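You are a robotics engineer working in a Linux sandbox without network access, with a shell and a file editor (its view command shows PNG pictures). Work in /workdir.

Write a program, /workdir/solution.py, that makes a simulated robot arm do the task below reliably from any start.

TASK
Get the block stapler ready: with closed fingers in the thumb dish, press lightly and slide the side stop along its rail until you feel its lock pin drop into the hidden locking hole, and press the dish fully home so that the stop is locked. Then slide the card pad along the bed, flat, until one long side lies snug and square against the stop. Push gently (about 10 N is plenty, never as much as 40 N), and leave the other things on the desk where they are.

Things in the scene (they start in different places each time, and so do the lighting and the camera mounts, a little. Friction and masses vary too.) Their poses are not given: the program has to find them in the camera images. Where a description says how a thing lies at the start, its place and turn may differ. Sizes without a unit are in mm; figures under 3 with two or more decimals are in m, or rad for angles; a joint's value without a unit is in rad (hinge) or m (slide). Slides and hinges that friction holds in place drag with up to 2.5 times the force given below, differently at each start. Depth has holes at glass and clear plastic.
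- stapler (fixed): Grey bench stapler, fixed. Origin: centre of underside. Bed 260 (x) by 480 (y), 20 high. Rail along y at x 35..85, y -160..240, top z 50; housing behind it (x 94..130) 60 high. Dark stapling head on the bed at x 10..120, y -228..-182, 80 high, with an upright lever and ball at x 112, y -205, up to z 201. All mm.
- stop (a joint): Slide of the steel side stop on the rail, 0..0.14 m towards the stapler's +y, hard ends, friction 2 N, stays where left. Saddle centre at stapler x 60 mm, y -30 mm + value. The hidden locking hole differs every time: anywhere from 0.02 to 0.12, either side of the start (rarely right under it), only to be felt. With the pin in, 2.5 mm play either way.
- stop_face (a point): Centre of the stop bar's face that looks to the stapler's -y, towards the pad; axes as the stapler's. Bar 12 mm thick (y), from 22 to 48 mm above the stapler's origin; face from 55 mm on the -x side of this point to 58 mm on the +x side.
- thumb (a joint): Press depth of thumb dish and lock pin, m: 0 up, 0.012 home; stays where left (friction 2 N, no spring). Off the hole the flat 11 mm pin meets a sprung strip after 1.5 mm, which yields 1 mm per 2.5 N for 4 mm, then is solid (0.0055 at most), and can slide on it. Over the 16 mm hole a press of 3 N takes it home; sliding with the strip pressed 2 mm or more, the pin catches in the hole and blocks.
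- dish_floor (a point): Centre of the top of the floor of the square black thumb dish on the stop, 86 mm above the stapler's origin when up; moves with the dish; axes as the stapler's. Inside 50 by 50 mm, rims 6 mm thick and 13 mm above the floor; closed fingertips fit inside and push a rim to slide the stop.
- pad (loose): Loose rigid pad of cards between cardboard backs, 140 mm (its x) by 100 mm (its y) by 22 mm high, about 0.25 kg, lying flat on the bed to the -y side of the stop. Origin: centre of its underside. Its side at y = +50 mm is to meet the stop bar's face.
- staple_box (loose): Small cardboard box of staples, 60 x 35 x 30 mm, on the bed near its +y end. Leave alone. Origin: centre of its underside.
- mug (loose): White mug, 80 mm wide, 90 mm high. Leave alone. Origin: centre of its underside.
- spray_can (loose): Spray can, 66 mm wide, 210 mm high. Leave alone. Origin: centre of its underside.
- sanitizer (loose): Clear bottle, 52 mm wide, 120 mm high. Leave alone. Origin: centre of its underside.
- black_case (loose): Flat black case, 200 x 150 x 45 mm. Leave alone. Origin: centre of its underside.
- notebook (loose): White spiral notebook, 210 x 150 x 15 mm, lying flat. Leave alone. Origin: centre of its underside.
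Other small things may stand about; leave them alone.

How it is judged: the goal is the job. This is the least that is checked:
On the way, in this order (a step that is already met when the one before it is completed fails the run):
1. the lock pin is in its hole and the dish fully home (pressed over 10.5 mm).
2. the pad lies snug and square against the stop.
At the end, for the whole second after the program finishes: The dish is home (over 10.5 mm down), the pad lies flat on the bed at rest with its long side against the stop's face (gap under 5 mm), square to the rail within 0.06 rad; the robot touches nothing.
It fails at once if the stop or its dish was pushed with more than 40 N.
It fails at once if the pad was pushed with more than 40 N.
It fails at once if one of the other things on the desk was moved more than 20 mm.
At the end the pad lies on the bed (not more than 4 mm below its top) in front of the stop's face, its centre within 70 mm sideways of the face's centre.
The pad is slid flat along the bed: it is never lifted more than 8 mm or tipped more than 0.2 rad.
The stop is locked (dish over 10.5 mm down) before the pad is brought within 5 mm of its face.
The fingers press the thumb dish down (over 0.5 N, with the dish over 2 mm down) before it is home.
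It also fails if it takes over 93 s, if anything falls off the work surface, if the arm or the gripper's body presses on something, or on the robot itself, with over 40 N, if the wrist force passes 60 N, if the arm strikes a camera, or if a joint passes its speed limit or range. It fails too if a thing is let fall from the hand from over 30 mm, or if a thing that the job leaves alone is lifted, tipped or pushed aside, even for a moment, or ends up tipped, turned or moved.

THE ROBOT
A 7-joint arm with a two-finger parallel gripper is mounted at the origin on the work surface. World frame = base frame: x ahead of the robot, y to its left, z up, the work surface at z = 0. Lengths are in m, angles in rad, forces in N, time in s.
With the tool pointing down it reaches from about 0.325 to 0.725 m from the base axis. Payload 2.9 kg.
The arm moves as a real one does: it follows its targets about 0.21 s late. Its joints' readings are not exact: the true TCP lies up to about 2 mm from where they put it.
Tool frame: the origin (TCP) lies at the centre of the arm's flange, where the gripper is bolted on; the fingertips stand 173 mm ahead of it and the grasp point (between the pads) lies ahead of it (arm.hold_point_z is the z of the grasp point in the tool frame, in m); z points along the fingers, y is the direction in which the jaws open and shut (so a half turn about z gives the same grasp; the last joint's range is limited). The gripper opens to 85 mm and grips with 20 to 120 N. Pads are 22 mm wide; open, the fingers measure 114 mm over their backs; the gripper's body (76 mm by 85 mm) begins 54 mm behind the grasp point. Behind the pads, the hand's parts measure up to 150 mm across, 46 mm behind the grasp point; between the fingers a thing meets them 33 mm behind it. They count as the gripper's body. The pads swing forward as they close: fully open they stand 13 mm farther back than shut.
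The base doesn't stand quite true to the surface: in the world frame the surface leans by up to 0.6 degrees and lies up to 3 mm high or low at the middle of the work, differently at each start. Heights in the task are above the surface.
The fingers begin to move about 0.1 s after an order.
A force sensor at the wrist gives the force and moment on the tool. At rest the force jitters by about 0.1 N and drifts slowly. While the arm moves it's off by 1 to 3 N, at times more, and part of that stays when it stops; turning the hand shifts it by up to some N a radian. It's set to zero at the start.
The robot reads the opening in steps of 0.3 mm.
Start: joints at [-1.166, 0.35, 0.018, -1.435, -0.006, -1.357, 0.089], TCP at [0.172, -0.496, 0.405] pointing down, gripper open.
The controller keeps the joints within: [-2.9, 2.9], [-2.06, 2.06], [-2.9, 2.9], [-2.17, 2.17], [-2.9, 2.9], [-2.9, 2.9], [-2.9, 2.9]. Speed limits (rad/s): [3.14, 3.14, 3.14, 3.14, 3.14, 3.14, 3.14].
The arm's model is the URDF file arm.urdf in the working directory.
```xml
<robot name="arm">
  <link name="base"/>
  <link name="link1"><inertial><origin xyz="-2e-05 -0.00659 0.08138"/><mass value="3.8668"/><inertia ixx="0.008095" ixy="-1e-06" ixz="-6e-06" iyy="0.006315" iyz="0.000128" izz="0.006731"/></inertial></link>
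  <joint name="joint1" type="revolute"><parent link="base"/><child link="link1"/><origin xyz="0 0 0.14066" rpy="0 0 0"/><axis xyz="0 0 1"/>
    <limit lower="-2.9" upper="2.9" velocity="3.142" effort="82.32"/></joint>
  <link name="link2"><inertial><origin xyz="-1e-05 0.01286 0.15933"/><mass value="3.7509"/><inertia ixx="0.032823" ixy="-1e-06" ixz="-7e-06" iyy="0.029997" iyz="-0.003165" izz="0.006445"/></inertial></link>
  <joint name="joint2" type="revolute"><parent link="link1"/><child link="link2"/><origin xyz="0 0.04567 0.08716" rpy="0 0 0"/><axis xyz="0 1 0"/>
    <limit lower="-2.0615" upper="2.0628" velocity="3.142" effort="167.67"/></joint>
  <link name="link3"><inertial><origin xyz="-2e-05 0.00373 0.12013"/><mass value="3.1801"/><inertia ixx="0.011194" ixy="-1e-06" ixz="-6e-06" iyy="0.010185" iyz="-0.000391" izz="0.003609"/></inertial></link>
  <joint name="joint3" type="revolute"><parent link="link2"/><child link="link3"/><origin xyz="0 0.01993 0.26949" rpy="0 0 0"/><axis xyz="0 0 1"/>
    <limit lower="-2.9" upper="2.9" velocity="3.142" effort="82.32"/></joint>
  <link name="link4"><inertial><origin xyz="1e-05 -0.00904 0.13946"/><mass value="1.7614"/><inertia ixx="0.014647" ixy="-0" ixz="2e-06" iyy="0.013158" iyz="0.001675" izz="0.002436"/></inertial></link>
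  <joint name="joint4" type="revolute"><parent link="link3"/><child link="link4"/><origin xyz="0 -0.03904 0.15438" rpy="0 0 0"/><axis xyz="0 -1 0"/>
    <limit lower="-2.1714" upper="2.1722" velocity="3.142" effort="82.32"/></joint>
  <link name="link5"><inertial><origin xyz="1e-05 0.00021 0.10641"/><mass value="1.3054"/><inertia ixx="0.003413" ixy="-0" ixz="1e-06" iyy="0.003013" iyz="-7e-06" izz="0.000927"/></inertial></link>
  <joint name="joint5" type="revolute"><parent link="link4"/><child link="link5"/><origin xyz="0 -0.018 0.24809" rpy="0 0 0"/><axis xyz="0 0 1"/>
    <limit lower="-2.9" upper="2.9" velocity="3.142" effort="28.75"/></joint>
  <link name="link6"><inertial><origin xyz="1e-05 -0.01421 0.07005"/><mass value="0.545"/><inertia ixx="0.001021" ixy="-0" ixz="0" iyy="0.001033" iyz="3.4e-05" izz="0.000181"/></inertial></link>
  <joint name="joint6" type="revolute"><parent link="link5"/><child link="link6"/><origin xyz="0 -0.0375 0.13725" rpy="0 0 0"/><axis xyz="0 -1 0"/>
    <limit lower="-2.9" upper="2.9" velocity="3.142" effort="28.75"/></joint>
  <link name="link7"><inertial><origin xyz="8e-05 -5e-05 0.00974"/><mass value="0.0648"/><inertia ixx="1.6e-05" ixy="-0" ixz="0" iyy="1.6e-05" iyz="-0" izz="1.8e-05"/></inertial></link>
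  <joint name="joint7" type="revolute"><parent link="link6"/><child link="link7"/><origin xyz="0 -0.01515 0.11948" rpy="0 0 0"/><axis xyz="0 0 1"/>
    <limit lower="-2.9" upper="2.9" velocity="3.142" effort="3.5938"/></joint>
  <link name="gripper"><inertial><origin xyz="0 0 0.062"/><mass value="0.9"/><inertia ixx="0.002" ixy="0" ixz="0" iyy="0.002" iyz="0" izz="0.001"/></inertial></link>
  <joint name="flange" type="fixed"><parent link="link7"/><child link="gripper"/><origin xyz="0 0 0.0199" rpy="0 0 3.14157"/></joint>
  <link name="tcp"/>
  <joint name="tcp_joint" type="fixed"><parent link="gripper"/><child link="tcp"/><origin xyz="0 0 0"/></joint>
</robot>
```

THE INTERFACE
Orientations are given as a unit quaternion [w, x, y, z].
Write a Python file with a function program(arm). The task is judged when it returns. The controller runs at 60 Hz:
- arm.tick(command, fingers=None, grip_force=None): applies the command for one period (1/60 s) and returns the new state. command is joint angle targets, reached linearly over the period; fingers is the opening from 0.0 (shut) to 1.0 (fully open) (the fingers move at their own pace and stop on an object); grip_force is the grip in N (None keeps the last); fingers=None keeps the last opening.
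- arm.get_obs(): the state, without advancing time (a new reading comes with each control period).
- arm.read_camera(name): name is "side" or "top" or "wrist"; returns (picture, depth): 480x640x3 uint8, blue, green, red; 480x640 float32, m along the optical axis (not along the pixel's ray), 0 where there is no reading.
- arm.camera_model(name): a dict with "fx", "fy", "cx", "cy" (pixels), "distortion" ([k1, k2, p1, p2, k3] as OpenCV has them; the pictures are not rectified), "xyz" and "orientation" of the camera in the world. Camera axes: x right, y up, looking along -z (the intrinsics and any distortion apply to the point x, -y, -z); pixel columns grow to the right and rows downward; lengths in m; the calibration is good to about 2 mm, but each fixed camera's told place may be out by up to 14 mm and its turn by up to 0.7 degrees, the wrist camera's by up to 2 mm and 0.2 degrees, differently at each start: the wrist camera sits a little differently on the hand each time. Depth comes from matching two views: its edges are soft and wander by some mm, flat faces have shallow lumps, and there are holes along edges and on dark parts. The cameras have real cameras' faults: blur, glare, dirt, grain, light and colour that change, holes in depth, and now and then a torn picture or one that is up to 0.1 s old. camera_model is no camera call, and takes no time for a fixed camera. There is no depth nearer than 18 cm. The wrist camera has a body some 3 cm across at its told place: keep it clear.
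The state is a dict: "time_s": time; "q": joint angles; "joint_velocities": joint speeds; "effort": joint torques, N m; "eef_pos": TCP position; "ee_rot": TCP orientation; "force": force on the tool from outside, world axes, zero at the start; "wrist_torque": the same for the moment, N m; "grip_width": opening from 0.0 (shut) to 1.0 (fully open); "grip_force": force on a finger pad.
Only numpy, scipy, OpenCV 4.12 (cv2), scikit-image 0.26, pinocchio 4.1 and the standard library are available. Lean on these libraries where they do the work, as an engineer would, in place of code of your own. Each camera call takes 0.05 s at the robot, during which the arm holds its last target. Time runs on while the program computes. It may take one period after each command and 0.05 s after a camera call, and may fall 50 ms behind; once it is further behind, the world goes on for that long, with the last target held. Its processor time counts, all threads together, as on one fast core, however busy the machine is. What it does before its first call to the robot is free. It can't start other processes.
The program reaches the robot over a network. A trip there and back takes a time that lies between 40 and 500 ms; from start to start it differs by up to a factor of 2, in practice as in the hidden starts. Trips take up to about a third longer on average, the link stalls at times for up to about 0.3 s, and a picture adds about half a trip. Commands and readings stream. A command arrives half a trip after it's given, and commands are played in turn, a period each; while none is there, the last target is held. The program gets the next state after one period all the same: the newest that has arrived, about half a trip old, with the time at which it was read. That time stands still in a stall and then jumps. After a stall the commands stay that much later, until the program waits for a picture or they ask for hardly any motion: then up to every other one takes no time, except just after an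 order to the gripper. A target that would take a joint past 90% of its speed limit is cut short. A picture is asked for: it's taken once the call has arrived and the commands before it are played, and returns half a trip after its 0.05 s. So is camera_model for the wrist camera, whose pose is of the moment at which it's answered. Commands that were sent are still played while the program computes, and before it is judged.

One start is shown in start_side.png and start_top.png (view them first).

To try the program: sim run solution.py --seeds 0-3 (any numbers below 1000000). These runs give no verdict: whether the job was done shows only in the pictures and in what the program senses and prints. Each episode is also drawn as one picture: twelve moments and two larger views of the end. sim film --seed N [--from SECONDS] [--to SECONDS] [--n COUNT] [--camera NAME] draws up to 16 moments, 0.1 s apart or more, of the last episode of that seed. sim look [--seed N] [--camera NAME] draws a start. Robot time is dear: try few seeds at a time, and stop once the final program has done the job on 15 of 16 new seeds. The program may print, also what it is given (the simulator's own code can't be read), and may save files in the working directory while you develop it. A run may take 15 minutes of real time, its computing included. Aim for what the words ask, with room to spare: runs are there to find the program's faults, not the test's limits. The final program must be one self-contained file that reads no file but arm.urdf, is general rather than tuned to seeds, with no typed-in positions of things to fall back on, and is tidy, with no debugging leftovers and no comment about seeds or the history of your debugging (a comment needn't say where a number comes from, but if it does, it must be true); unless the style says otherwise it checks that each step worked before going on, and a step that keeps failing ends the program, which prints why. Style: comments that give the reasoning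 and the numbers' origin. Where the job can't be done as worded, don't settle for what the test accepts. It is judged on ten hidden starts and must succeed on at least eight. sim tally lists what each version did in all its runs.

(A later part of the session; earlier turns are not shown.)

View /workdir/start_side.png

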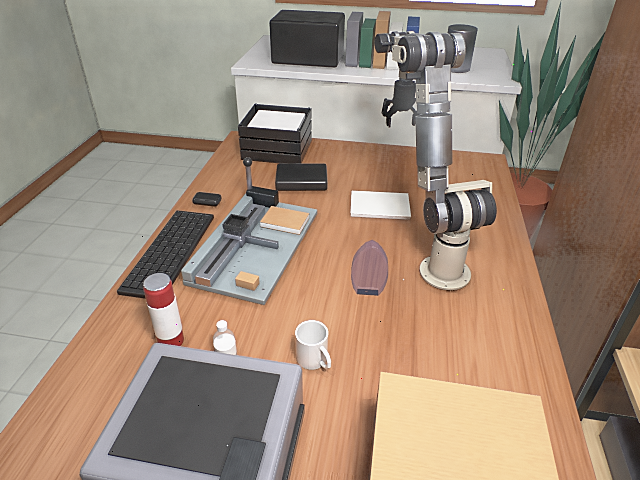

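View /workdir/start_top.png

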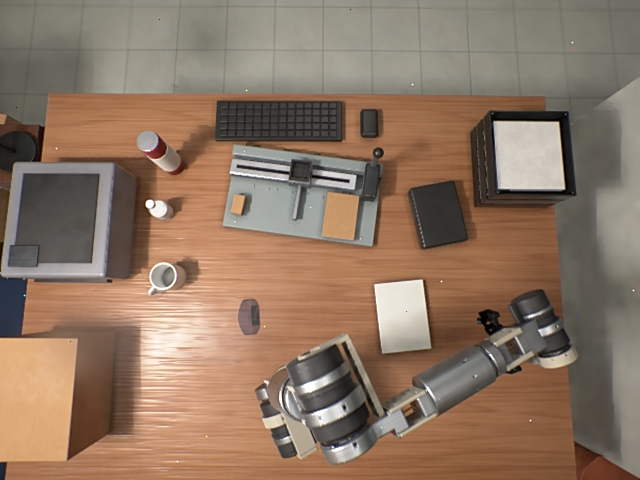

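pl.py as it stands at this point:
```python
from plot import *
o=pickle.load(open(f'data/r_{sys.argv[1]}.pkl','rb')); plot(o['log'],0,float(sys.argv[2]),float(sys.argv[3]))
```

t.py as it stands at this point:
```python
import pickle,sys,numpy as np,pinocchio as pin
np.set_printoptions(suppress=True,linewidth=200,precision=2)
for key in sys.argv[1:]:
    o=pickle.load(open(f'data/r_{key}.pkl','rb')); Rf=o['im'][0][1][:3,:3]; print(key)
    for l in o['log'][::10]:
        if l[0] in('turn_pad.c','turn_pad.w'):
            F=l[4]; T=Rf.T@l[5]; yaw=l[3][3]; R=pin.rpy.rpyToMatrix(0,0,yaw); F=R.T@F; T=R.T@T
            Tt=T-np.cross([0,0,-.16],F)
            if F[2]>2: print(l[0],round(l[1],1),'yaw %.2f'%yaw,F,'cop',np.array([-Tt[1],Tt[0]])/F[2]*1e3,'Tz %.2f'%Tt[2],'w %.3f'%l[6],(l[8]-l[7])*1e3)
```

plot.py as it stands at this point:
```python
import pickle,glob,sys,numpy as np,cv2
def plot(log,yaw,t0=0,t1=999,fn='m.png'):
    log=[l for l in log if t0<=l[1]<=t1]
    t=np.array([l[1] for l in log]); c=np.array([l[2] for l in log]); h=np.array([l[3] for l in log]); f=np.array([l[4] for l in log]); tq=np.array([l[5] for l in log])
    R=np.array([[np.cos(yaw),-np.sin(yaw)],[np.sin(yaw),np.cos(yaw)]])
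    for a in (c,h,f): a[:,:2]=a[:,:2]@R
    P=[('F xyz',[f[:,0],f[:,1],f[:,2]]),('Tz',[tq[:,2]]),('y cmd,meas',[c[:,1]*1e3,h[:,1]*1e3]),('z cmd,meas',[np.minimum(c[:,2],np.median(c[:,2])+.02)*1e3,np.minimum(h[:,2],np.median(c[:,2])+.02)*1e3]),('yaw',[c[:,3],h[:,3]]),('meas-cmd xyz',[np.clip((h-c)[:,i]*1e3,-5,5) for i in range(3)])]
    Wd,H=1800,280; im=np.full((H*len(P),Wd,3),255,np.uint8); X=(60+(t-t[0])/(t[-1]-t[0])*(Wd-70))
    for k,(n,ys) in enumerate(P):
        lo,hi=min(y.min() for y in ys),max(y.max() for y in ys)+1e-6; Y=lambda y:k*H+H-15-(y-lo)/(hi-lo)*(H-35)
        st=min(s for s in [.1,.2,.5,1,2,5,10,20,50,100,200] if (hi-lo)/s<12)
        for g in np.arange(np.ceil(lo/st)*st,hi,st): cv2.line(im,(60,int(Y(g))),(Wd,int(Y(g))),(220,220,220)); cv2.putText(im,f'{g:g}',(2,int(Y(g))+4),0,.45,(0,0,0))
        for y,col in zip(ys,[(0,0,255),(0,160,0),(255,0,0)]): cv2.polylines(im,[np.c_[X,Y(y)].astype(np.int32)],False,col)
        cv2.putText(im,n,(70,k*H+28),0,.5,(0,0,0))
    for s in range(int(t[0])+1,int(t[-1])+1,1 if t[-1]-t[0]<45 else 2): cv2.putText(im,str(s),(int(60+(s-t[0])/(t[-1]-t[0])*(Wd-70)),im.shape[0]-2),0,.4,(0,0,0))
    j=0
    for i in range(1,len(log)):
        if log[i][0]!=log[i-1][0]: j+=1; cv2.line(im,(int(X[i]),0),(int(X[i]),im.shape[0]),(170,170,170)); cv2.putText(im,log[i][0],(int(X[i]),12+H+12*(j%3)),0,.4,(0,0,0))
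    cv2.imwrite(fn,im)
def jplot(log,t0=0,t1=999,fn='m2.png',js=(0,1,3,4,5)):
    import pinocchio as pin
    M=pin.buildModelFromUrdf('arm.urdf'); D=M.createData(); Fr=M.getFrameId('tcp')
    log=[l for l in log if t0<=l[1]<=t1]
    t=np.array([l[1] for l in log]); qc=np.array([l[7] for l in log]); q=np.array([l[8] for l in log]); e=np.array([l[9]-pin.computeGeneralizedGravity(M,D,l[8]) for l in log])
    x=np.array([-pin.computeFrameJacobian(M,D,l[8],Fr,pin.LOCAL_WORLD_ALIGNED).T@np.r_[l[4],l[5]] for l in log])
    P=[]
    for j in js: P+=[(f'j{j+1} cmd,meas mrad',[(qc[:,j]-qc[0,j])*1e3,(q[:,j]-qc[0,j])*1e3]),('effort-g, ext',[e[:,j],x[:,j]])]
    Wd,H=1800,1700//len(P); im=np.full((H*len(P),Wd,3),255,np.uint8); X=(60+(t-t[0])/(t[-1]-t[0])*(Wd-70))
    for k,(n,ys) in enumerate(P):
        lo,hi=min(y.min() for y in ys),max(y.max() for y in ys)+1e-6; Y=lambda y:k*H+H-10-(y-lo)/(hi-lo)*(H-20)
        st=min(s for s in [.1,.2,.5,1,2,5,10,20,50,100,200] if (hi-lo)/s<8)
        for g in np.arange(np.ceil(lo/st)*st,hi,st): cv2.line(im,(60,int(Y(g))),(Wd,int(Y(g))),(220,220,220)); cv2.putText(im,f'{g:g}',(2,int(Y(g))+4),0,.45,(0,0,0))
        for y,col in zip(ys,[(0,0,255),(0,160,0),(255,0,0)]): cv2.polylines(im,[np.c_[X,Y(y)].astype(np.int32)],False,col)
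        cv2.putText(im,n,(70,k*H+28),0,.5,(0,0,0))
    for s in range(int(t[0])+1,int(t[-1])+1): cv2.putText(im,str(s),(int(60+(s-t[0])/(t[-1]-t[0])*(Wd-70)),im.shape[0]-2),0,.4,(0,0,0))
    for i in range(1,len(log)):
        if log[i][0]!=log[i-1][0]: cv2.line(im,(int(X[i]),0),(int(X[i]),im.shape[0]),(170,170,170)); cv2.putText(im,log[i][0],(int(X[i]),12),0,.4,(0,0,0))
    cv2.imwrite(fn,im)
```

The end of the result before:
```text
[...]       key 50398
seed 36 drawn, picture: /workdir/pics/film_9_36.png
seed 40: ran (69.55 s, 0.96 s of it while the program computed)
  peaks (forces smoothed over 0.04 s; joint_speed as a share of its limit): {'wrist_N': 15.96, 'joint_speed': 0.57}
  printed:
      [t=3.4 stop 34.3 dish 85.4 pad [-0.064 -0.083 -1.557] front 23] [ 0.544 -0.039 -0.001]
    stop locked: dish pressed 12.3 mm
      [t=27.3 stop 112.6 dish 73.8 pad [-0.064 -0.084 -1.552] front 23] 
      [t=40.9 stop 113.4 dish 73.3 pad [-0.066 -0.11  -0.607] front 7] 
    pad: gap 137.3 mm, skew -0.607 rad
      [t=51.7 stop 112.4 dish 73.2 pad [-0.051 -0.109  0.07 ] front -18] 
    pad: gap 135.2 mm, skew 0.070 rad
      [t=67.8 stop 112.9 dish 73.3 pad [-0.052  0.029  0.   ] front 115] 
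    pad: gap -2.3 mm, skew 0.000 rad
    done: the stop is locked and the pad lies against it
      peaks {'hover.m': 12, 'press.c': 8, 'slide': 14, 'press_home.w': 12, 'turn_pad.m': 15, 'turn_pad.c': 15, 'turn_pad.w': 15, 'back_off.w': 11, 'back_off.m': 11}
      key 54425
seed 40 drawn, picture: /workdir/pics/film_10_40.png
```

```bash
cd /workdir; sed -i "s/('Tz',\[tq\[:,2\]\]),//; s/('yaw',\[c\[:,3\],h\[:,3\]\]),//" plot.py; python pl.py 58076 4 62; cp m.png m2.png; python pl.py 50398 4 67; python t.py 48688 54425 | awk 'NR%2==0'
```

View /workdir/m2.png

View /workdir/m.png

```text
turn_pad.c 20.8 yaw -0.05 [-0.29  0.12  3.62] cop [-4.26 49.71] Tz 0.02 w 1.001 [-0.14 -1.77 -0.01  1.   -0.23 -2.19 -5.07]
turn_pad.w 21.1 yaw -0.05 [-1.64  0.94 10.57] cop [-3.55 45.51] Tz 0.07 w 1.001 [-0.14 -1.8  -0.02  1.38 -0.16 -2.17 -9.67]
turn_pad.c 21.5 yaw -0.04 [-0.73  0.95 10.53] cop [-7.05 47.93] Tz 0.04 w 1.001 [-0.11 -1.77  0.04  1.43 -0.13 -1.62 77.34]
turn_pad.c 21.8 yaw 0.06 [3.7  0.67 9.59] cop [-0.23 36.79] Tz -0.17 w 1.001 [ -0.06  -1.8    0.13   1.82  -0.05   5.71 137.31]
turn_pad.c 22.1 yaw 0.23 [ 4.14  1.03 10.08] cop [-5.92 37.17] Tz -0.17 w 1.001 [  0.02  -1.83   0.19   1.9    0.03   5.65 139.61]
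turn_pad.c 22.4 yaw 0.39 [ 3.79  0.36 11.84] cop [ 4.48 44.98] Tz -0.19 w 1.001 [  0.12  -1.91   0.27   1.92   0.13   5.56 144.12]
turn_pad.c 22.8 yaw 0.56 [ 4.55  0.58 13.44] cop [ 2.67 47.35] Tz -0.23 w 1.001 [  0.19  -1.96   0.29   1.96   0.29   5.45 128.2 ]
turn_pad.c 23.1 yaw 0.72 [ 4.51  0.47 14.28] cop [ 4.14 48.31] Tz -0.24 w 1.001 [  0.27  -1.99   0.36   1.95   0.37   5.28 106.72]
turn_pad.c 23.4 yaw 0.84 [ 5.18  0.08 14.51] cop [ 5.39 52.64] Tz -0.25 w 1.001 [  0.26  -2.     0.38   1.94   0.43   5.06 141.71]
turn_pad.c 23.8 yaw 1.00 [ 3.86  0.24 11.3 ] cop [ 9.22 44.64] Tz -0.20 w 1.001 [  0.18  -1.89   0.31   1.76   0.27   1.62 148.31]
turn_pad.c 24.1 yaw 1.17 [ 3.03 -0.27 13.57] cop [17.94 57.45] Tz -0.21 w 1.001 [  0.28  -1.89   0.31   1.65   0.29   1.35 148.81]
turn_pad.c 24.5 yaw 1.34 [ 4.91  0.28 13.1 ] cop [ 1.08 54.39] Tz -0.23 w 1.001 [  0.25  -1.91   0.31   1.58   0.31   1.21 144.74]
turn_pad.c 24.8 yaw 1.50 [ 3.95 -0.27 13.15] cop [ 8.67 56.67] Tz -0.23 w 1.001 [  0.23  -1.87   0.22   1.49   0.18   1.1  148.66]
turn_pad.w 25.1 yaw 1.67 [ 4.26 -0.3  14.11] cop [ 7.51 54.69] Tz -0.22 w 1.001 [ 0.16 -1.85  0.21  1.42  0.18  0.96 97.16]
turn_pad.w 25.4 yaw 1.75 [ 3.57 -0.28 12.5 ] cop [12.05 52.32] Tz -0.21 w 1.001 [ 0.01 -1.79  0.1   1.38  0.07  1.03 13.72]
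turn_pad.c 33.5 yaw 0.60 [-0.11  0.18  2.78] cop [-7.71 44.73] Tz 0.04 w 1.001 [-0.17 -1.67  0.25  0.86 -0.24 -2.62 -0.07]
turn_pad.w 33.9 yaw 0.60 [-0.77  1.87 10.92] cop [-5.15 44.54] Tz 0.07 w 1.001 [-0.13 -1.82  0.21  1.31 -0.24 -3.44 -0.25]
turn_pad.c 34.2 yaw 0.60 [-0.88  2.25 11.81] cop [-5.47 41.67] Tz 0.07 w 1.001 [-0.12 -1.81  0.21  1.32 -0.25 -3.43 66.44]
turn_pad.c 34.5 yaw 0.67 [ 3.8   1.84 12.55] cop [-1.37 41.63] Tz -0.17 w 1.001 [  0.14  -1.86   1.3    1.72   0.27  -0.46 160.73]
turn_pad.c 34.9 yaw 0.83 [ 3.76  0.58 12.94] cop [ 1.96 45.77] Tz -0.18 w 1.001 [  0.15  -1.89   1.28   1.73   0.22  -0.12 165.7 ]
turn_pad.c 35.2 yaw 1.00 [ 3.56  0.38 12.9 ] cop [ 5.03 49.65] Tz -0.19 w 1.001 [  0.2   -1.9    1.25   1.67   0.22  -0.25 165.94]
turn_pad.c 35.5 yaw 1.17 [ 3.96  0.36 13.59] cop [ 1.43 51.32] Tz -0.20 w 1.001 [  0.21  -1.9    1.24   1.6    0.23  -0.44 166.08]
turn_pad.c 35.9 yaw 1.33 [ 4.4   0.82 13.39] cop [ 0.26 49.12] Tz -0.21 w 1.001 [  0.19  -1.89   1.24   1.52   0.19  -0.56 166.19]
turn_pad.c 36.2 yaw 1.50 [ 3.32  0.14 13.82] cop [10.21 54.2 ] Tz -0.20 w 1.001 [  0.16  -1.89   1.14   1.43   0.11  -0.65 157.74]
turn_pad.w 36.5 yaw 1.65 [ 3.87  0.26 13.75] cop [ 6.85 52.12] Tz -0.21 w 1.001 [-0.01 -1.87  1.08  1.39  0.08 -0.77 42.11]
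turn_pad.w 36.9 yaw 1.67 [ 2.81  0.95 13.  ] cop [ 3.86 49.02] Tz -0.18 w 1.001 [-0.01 -1.86  1.03  1.38 -0.13 -0.71 17.96]
turn_pad.w 45.3 yaw 1.20 [1.38 2.02 9.75] cop [-4.59 17.46] Tz 0.05 w 1.001 [-0.09 -1.84  0.06  1.26 -0.26 -3.53  0.67]
turn_pad.c 45.6 yaw 1.20 [ 1.48  3.09 11.72] cop [-3.37 16.23] Tz 0.04 w 1.001 [-0.1  -1.82  0.01  1.23 -0.24 -3.44 50.67]
turn_pad.c 46.0 yaw 1.28 [ 1.48  1.03 10.56] cop [-8.03 36.09] Tz -0.13 w 1.001 [ -0.12  -1.76   0.03   1.34  -0.24  -2.4  139.56]
turn_pad.c 46.3 yaw 1.43 [ 0.17  0.42 10.07] cop [-0.45 41.2 ] Tz -0.10 w 1.001 [ -0.27  -1.74  -0.08   1.36  -0.42  -2.01 147.93]
turn_pad.w 46.6 yaw 1.58 [0.35 0.55 8.93] cop [-6.18 37.45] Tz -0.10 w 1.001 [-0.29 -1.71 -0.11  1.32 -1.31 -1.63 36.86]
turn_pad.w 47.0 yaw 1.60 [0.25 0.36 8.94] cop [-4.99 38.62] Tz -0.10 w 1.001 [-0.32 -1.72 -0.11  1.33 -1.31 -1.51 16.79]
turn_pad.c 32.6 yaw 0.02 [-0.97  0.47  4.34] cop [ 7.46 28.41] Tz 0.00 w 1.001 [ 0.09 -2.25  0.13  1.34 -0.24 -3.07 -5.02]
turn_pad.w 32.9 yaw 0.02 [-3.24  0.97 11.53] cop [-2.41 13.12] Tz -0.00 w 1.001 [ 0.18 -2.31  0.1   1.66 -0.28 -3.59 -5.02]
turn_pad.c 33.3 yaw 0.02 [-3.81  0.92 12.67] cop [-1.99 13.65] Tz -0.01 w 1.001 [ 0.22 -2.26  0.07  1.65 -0.26 -3.58 94.97]
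turn_pad.c 33.6 yaw 0.14 [-0.62  0.53 10.3 ] cop [ 8.16 22.65] Tz -0.16 w 1.001 [  0.09  -2.19   0.08   1.87  -0.24  -0.16 144.8 ]
turn_pad.c 33.9 yaw 0.31 [ 0.15  0.84 10.43] cop [12.01 46.82] Tz -0.14 w 1.001 [  0.13  -2.2    0.19   1.9   -0.05   1.57 146.27]
turn_pad.c 34.3 yaw 0.47 [ 2.86 -0.89  9.72] cop [12.35 46.3 ] Tz -0.18 w 1.001 [  3.96  -2.21   0.2    2.14  -0.2    5.66 151.55]
turn_pad.c 34.6 yaw 0.62 [ 3.81 -0.71  9.11] cop [-1.96 47.04] Tz -0.18 w 1.001 [  8.51  -2.25   0.33   2.24  -0.1    5.59 164.1 ]
turn_pad.c 34.9 yaw 0.75 [ 3.37  0.85 11.31] cop [12.83 45.16] Tz -0.21 w 1.001 [  9.11  -2.31   0.43   2.21   0.17   5.43 132.85]
turn_pad.c 35.3 yaw 0.87 [ 3.59  2.08 12.61] cop [13.3  34.57] Tz -0.23 w 1.001 [  9.31  -2.33   0.49   2.21   0.3    5.29 186.06]
turn_pad.c 35.6 yaw 1.03 [ 4.1   0.81 13.26] cop [12.66 55.64] Tz -0.26 w 1.001 [  9.38  -2.36   0.5    2.15   0.39   5.13 194.12]
turn_pad.c 35.9 yaw 1.20 [ 3.32  0.14 12.06] cop [16.94 46.54] Tz -0.23 w 1.001 [  9.3   -2.29   0.45   2.06   0.28   1.82 189.62]
turn_pad.c 36.3 yaw 1.36 [ 3.81  1.37 12.97] cop [ 8.18 44.46] Tz -0.24 w 1.001 [  9.4   -2.29   0.47   1.94   0.34   1.31 193.86]
turn_pad.c 36.6 yaw 1.53 [ 3.82  0.95 13.41] cop [14.12 51.33] Tz -0.25 w 1.001 [  9.41  -2.3    0.45   1.87   0.27   1.19 189.96]
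turn_pad.c 36.9 yaw 1.69 [ 4.24  1.15 13.73] cop [10.97 50.52] Tz -0.27 w 1.001 [ 9.37 -2.31  0.45  1.81  0.27  0.99 78.26]
turn_pad.w 37.3 yaw 1.74 [ 4.56  1.25 13.77] cop [ 6.72 46.68] Tz -0.26 w 1.001 [ 9.58 -2.3   0.41  1.81  0.23  0.99 22.29]
turn_pad.c 45.7 yaw 0.96 [-0.48  1.38  2.6 ] cop [ 25.99 -65.2 ] Tz -0.01 w 1.001 [-0.18 -1.7   0.15  0.91 -0.03 -2.65  0.22]
turn_pad.w 46.0 yaw 0.96 [-1.58  3.52 10.18] cop [  1.32 -17.75] Tz -0.00 w 1.001 [ 0.19 -2.03  0.06  1.38 -0.11 -3.41  3.35]
turn_pad.c 46.4 yaw 0.96 [-2.09  3.86 11.31] cop [  4.12 -14.08] Tz -0.00 w 1.001 [ 0.22 -1.99  0.05  1.4  -0.12 -3.37 70.02]
turn_pad.c 46.7 yaw 1.04 [-0.81  0.62 10.28] cop [13.12 30.87] Tz -0.15 w 1.001 [  0.09  -1.83  -0.34   1.62  -0.02  -1.4  150.97]
turn_pad.c 46.9 yaw 1.13 [-0.3   0.74 10.61] cop [ 5.36 27.46] Tz -0.15 w 1.001 [  0.09  -1.83  -0.36   1.62  -0.03  -1.4  171.1 ]
turn_pad.c 47.4 yaw 1.27 [-0.02  0.97 10.39] cop [ 1.99 24.57] Tz -0.15 w 1.001 [ -0.13  -1.84  -0.37   1.61  -0.06  -1.4  148.97]
turn_pad.c 47.7 yaw 1.39 [-0.49  1.12 10.07] cop [ 7.81 21.37] Tz -0.16 w 1.001 [ -0.25  -1.85  -0.4    1.6   -0.11  -1.41 198.49]
turn_pad.w 48.0 yaw 1.55 [-0.18  1.74  9.77] cop [2.56 8.13] Tz -0.16 w 1.001 [-0.28 -1.86 -0.4   1.62 -0.15 -1.38 94.03]
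turn_pad.w 48.4 yaw 1.62 [-0.01  1.18  9.94] cop [-1.74 15.92] Tz -0.16 w 1.001 [-0.28 -1.85 -0.42  1.59 -0.2  -1.38 19.97]
```

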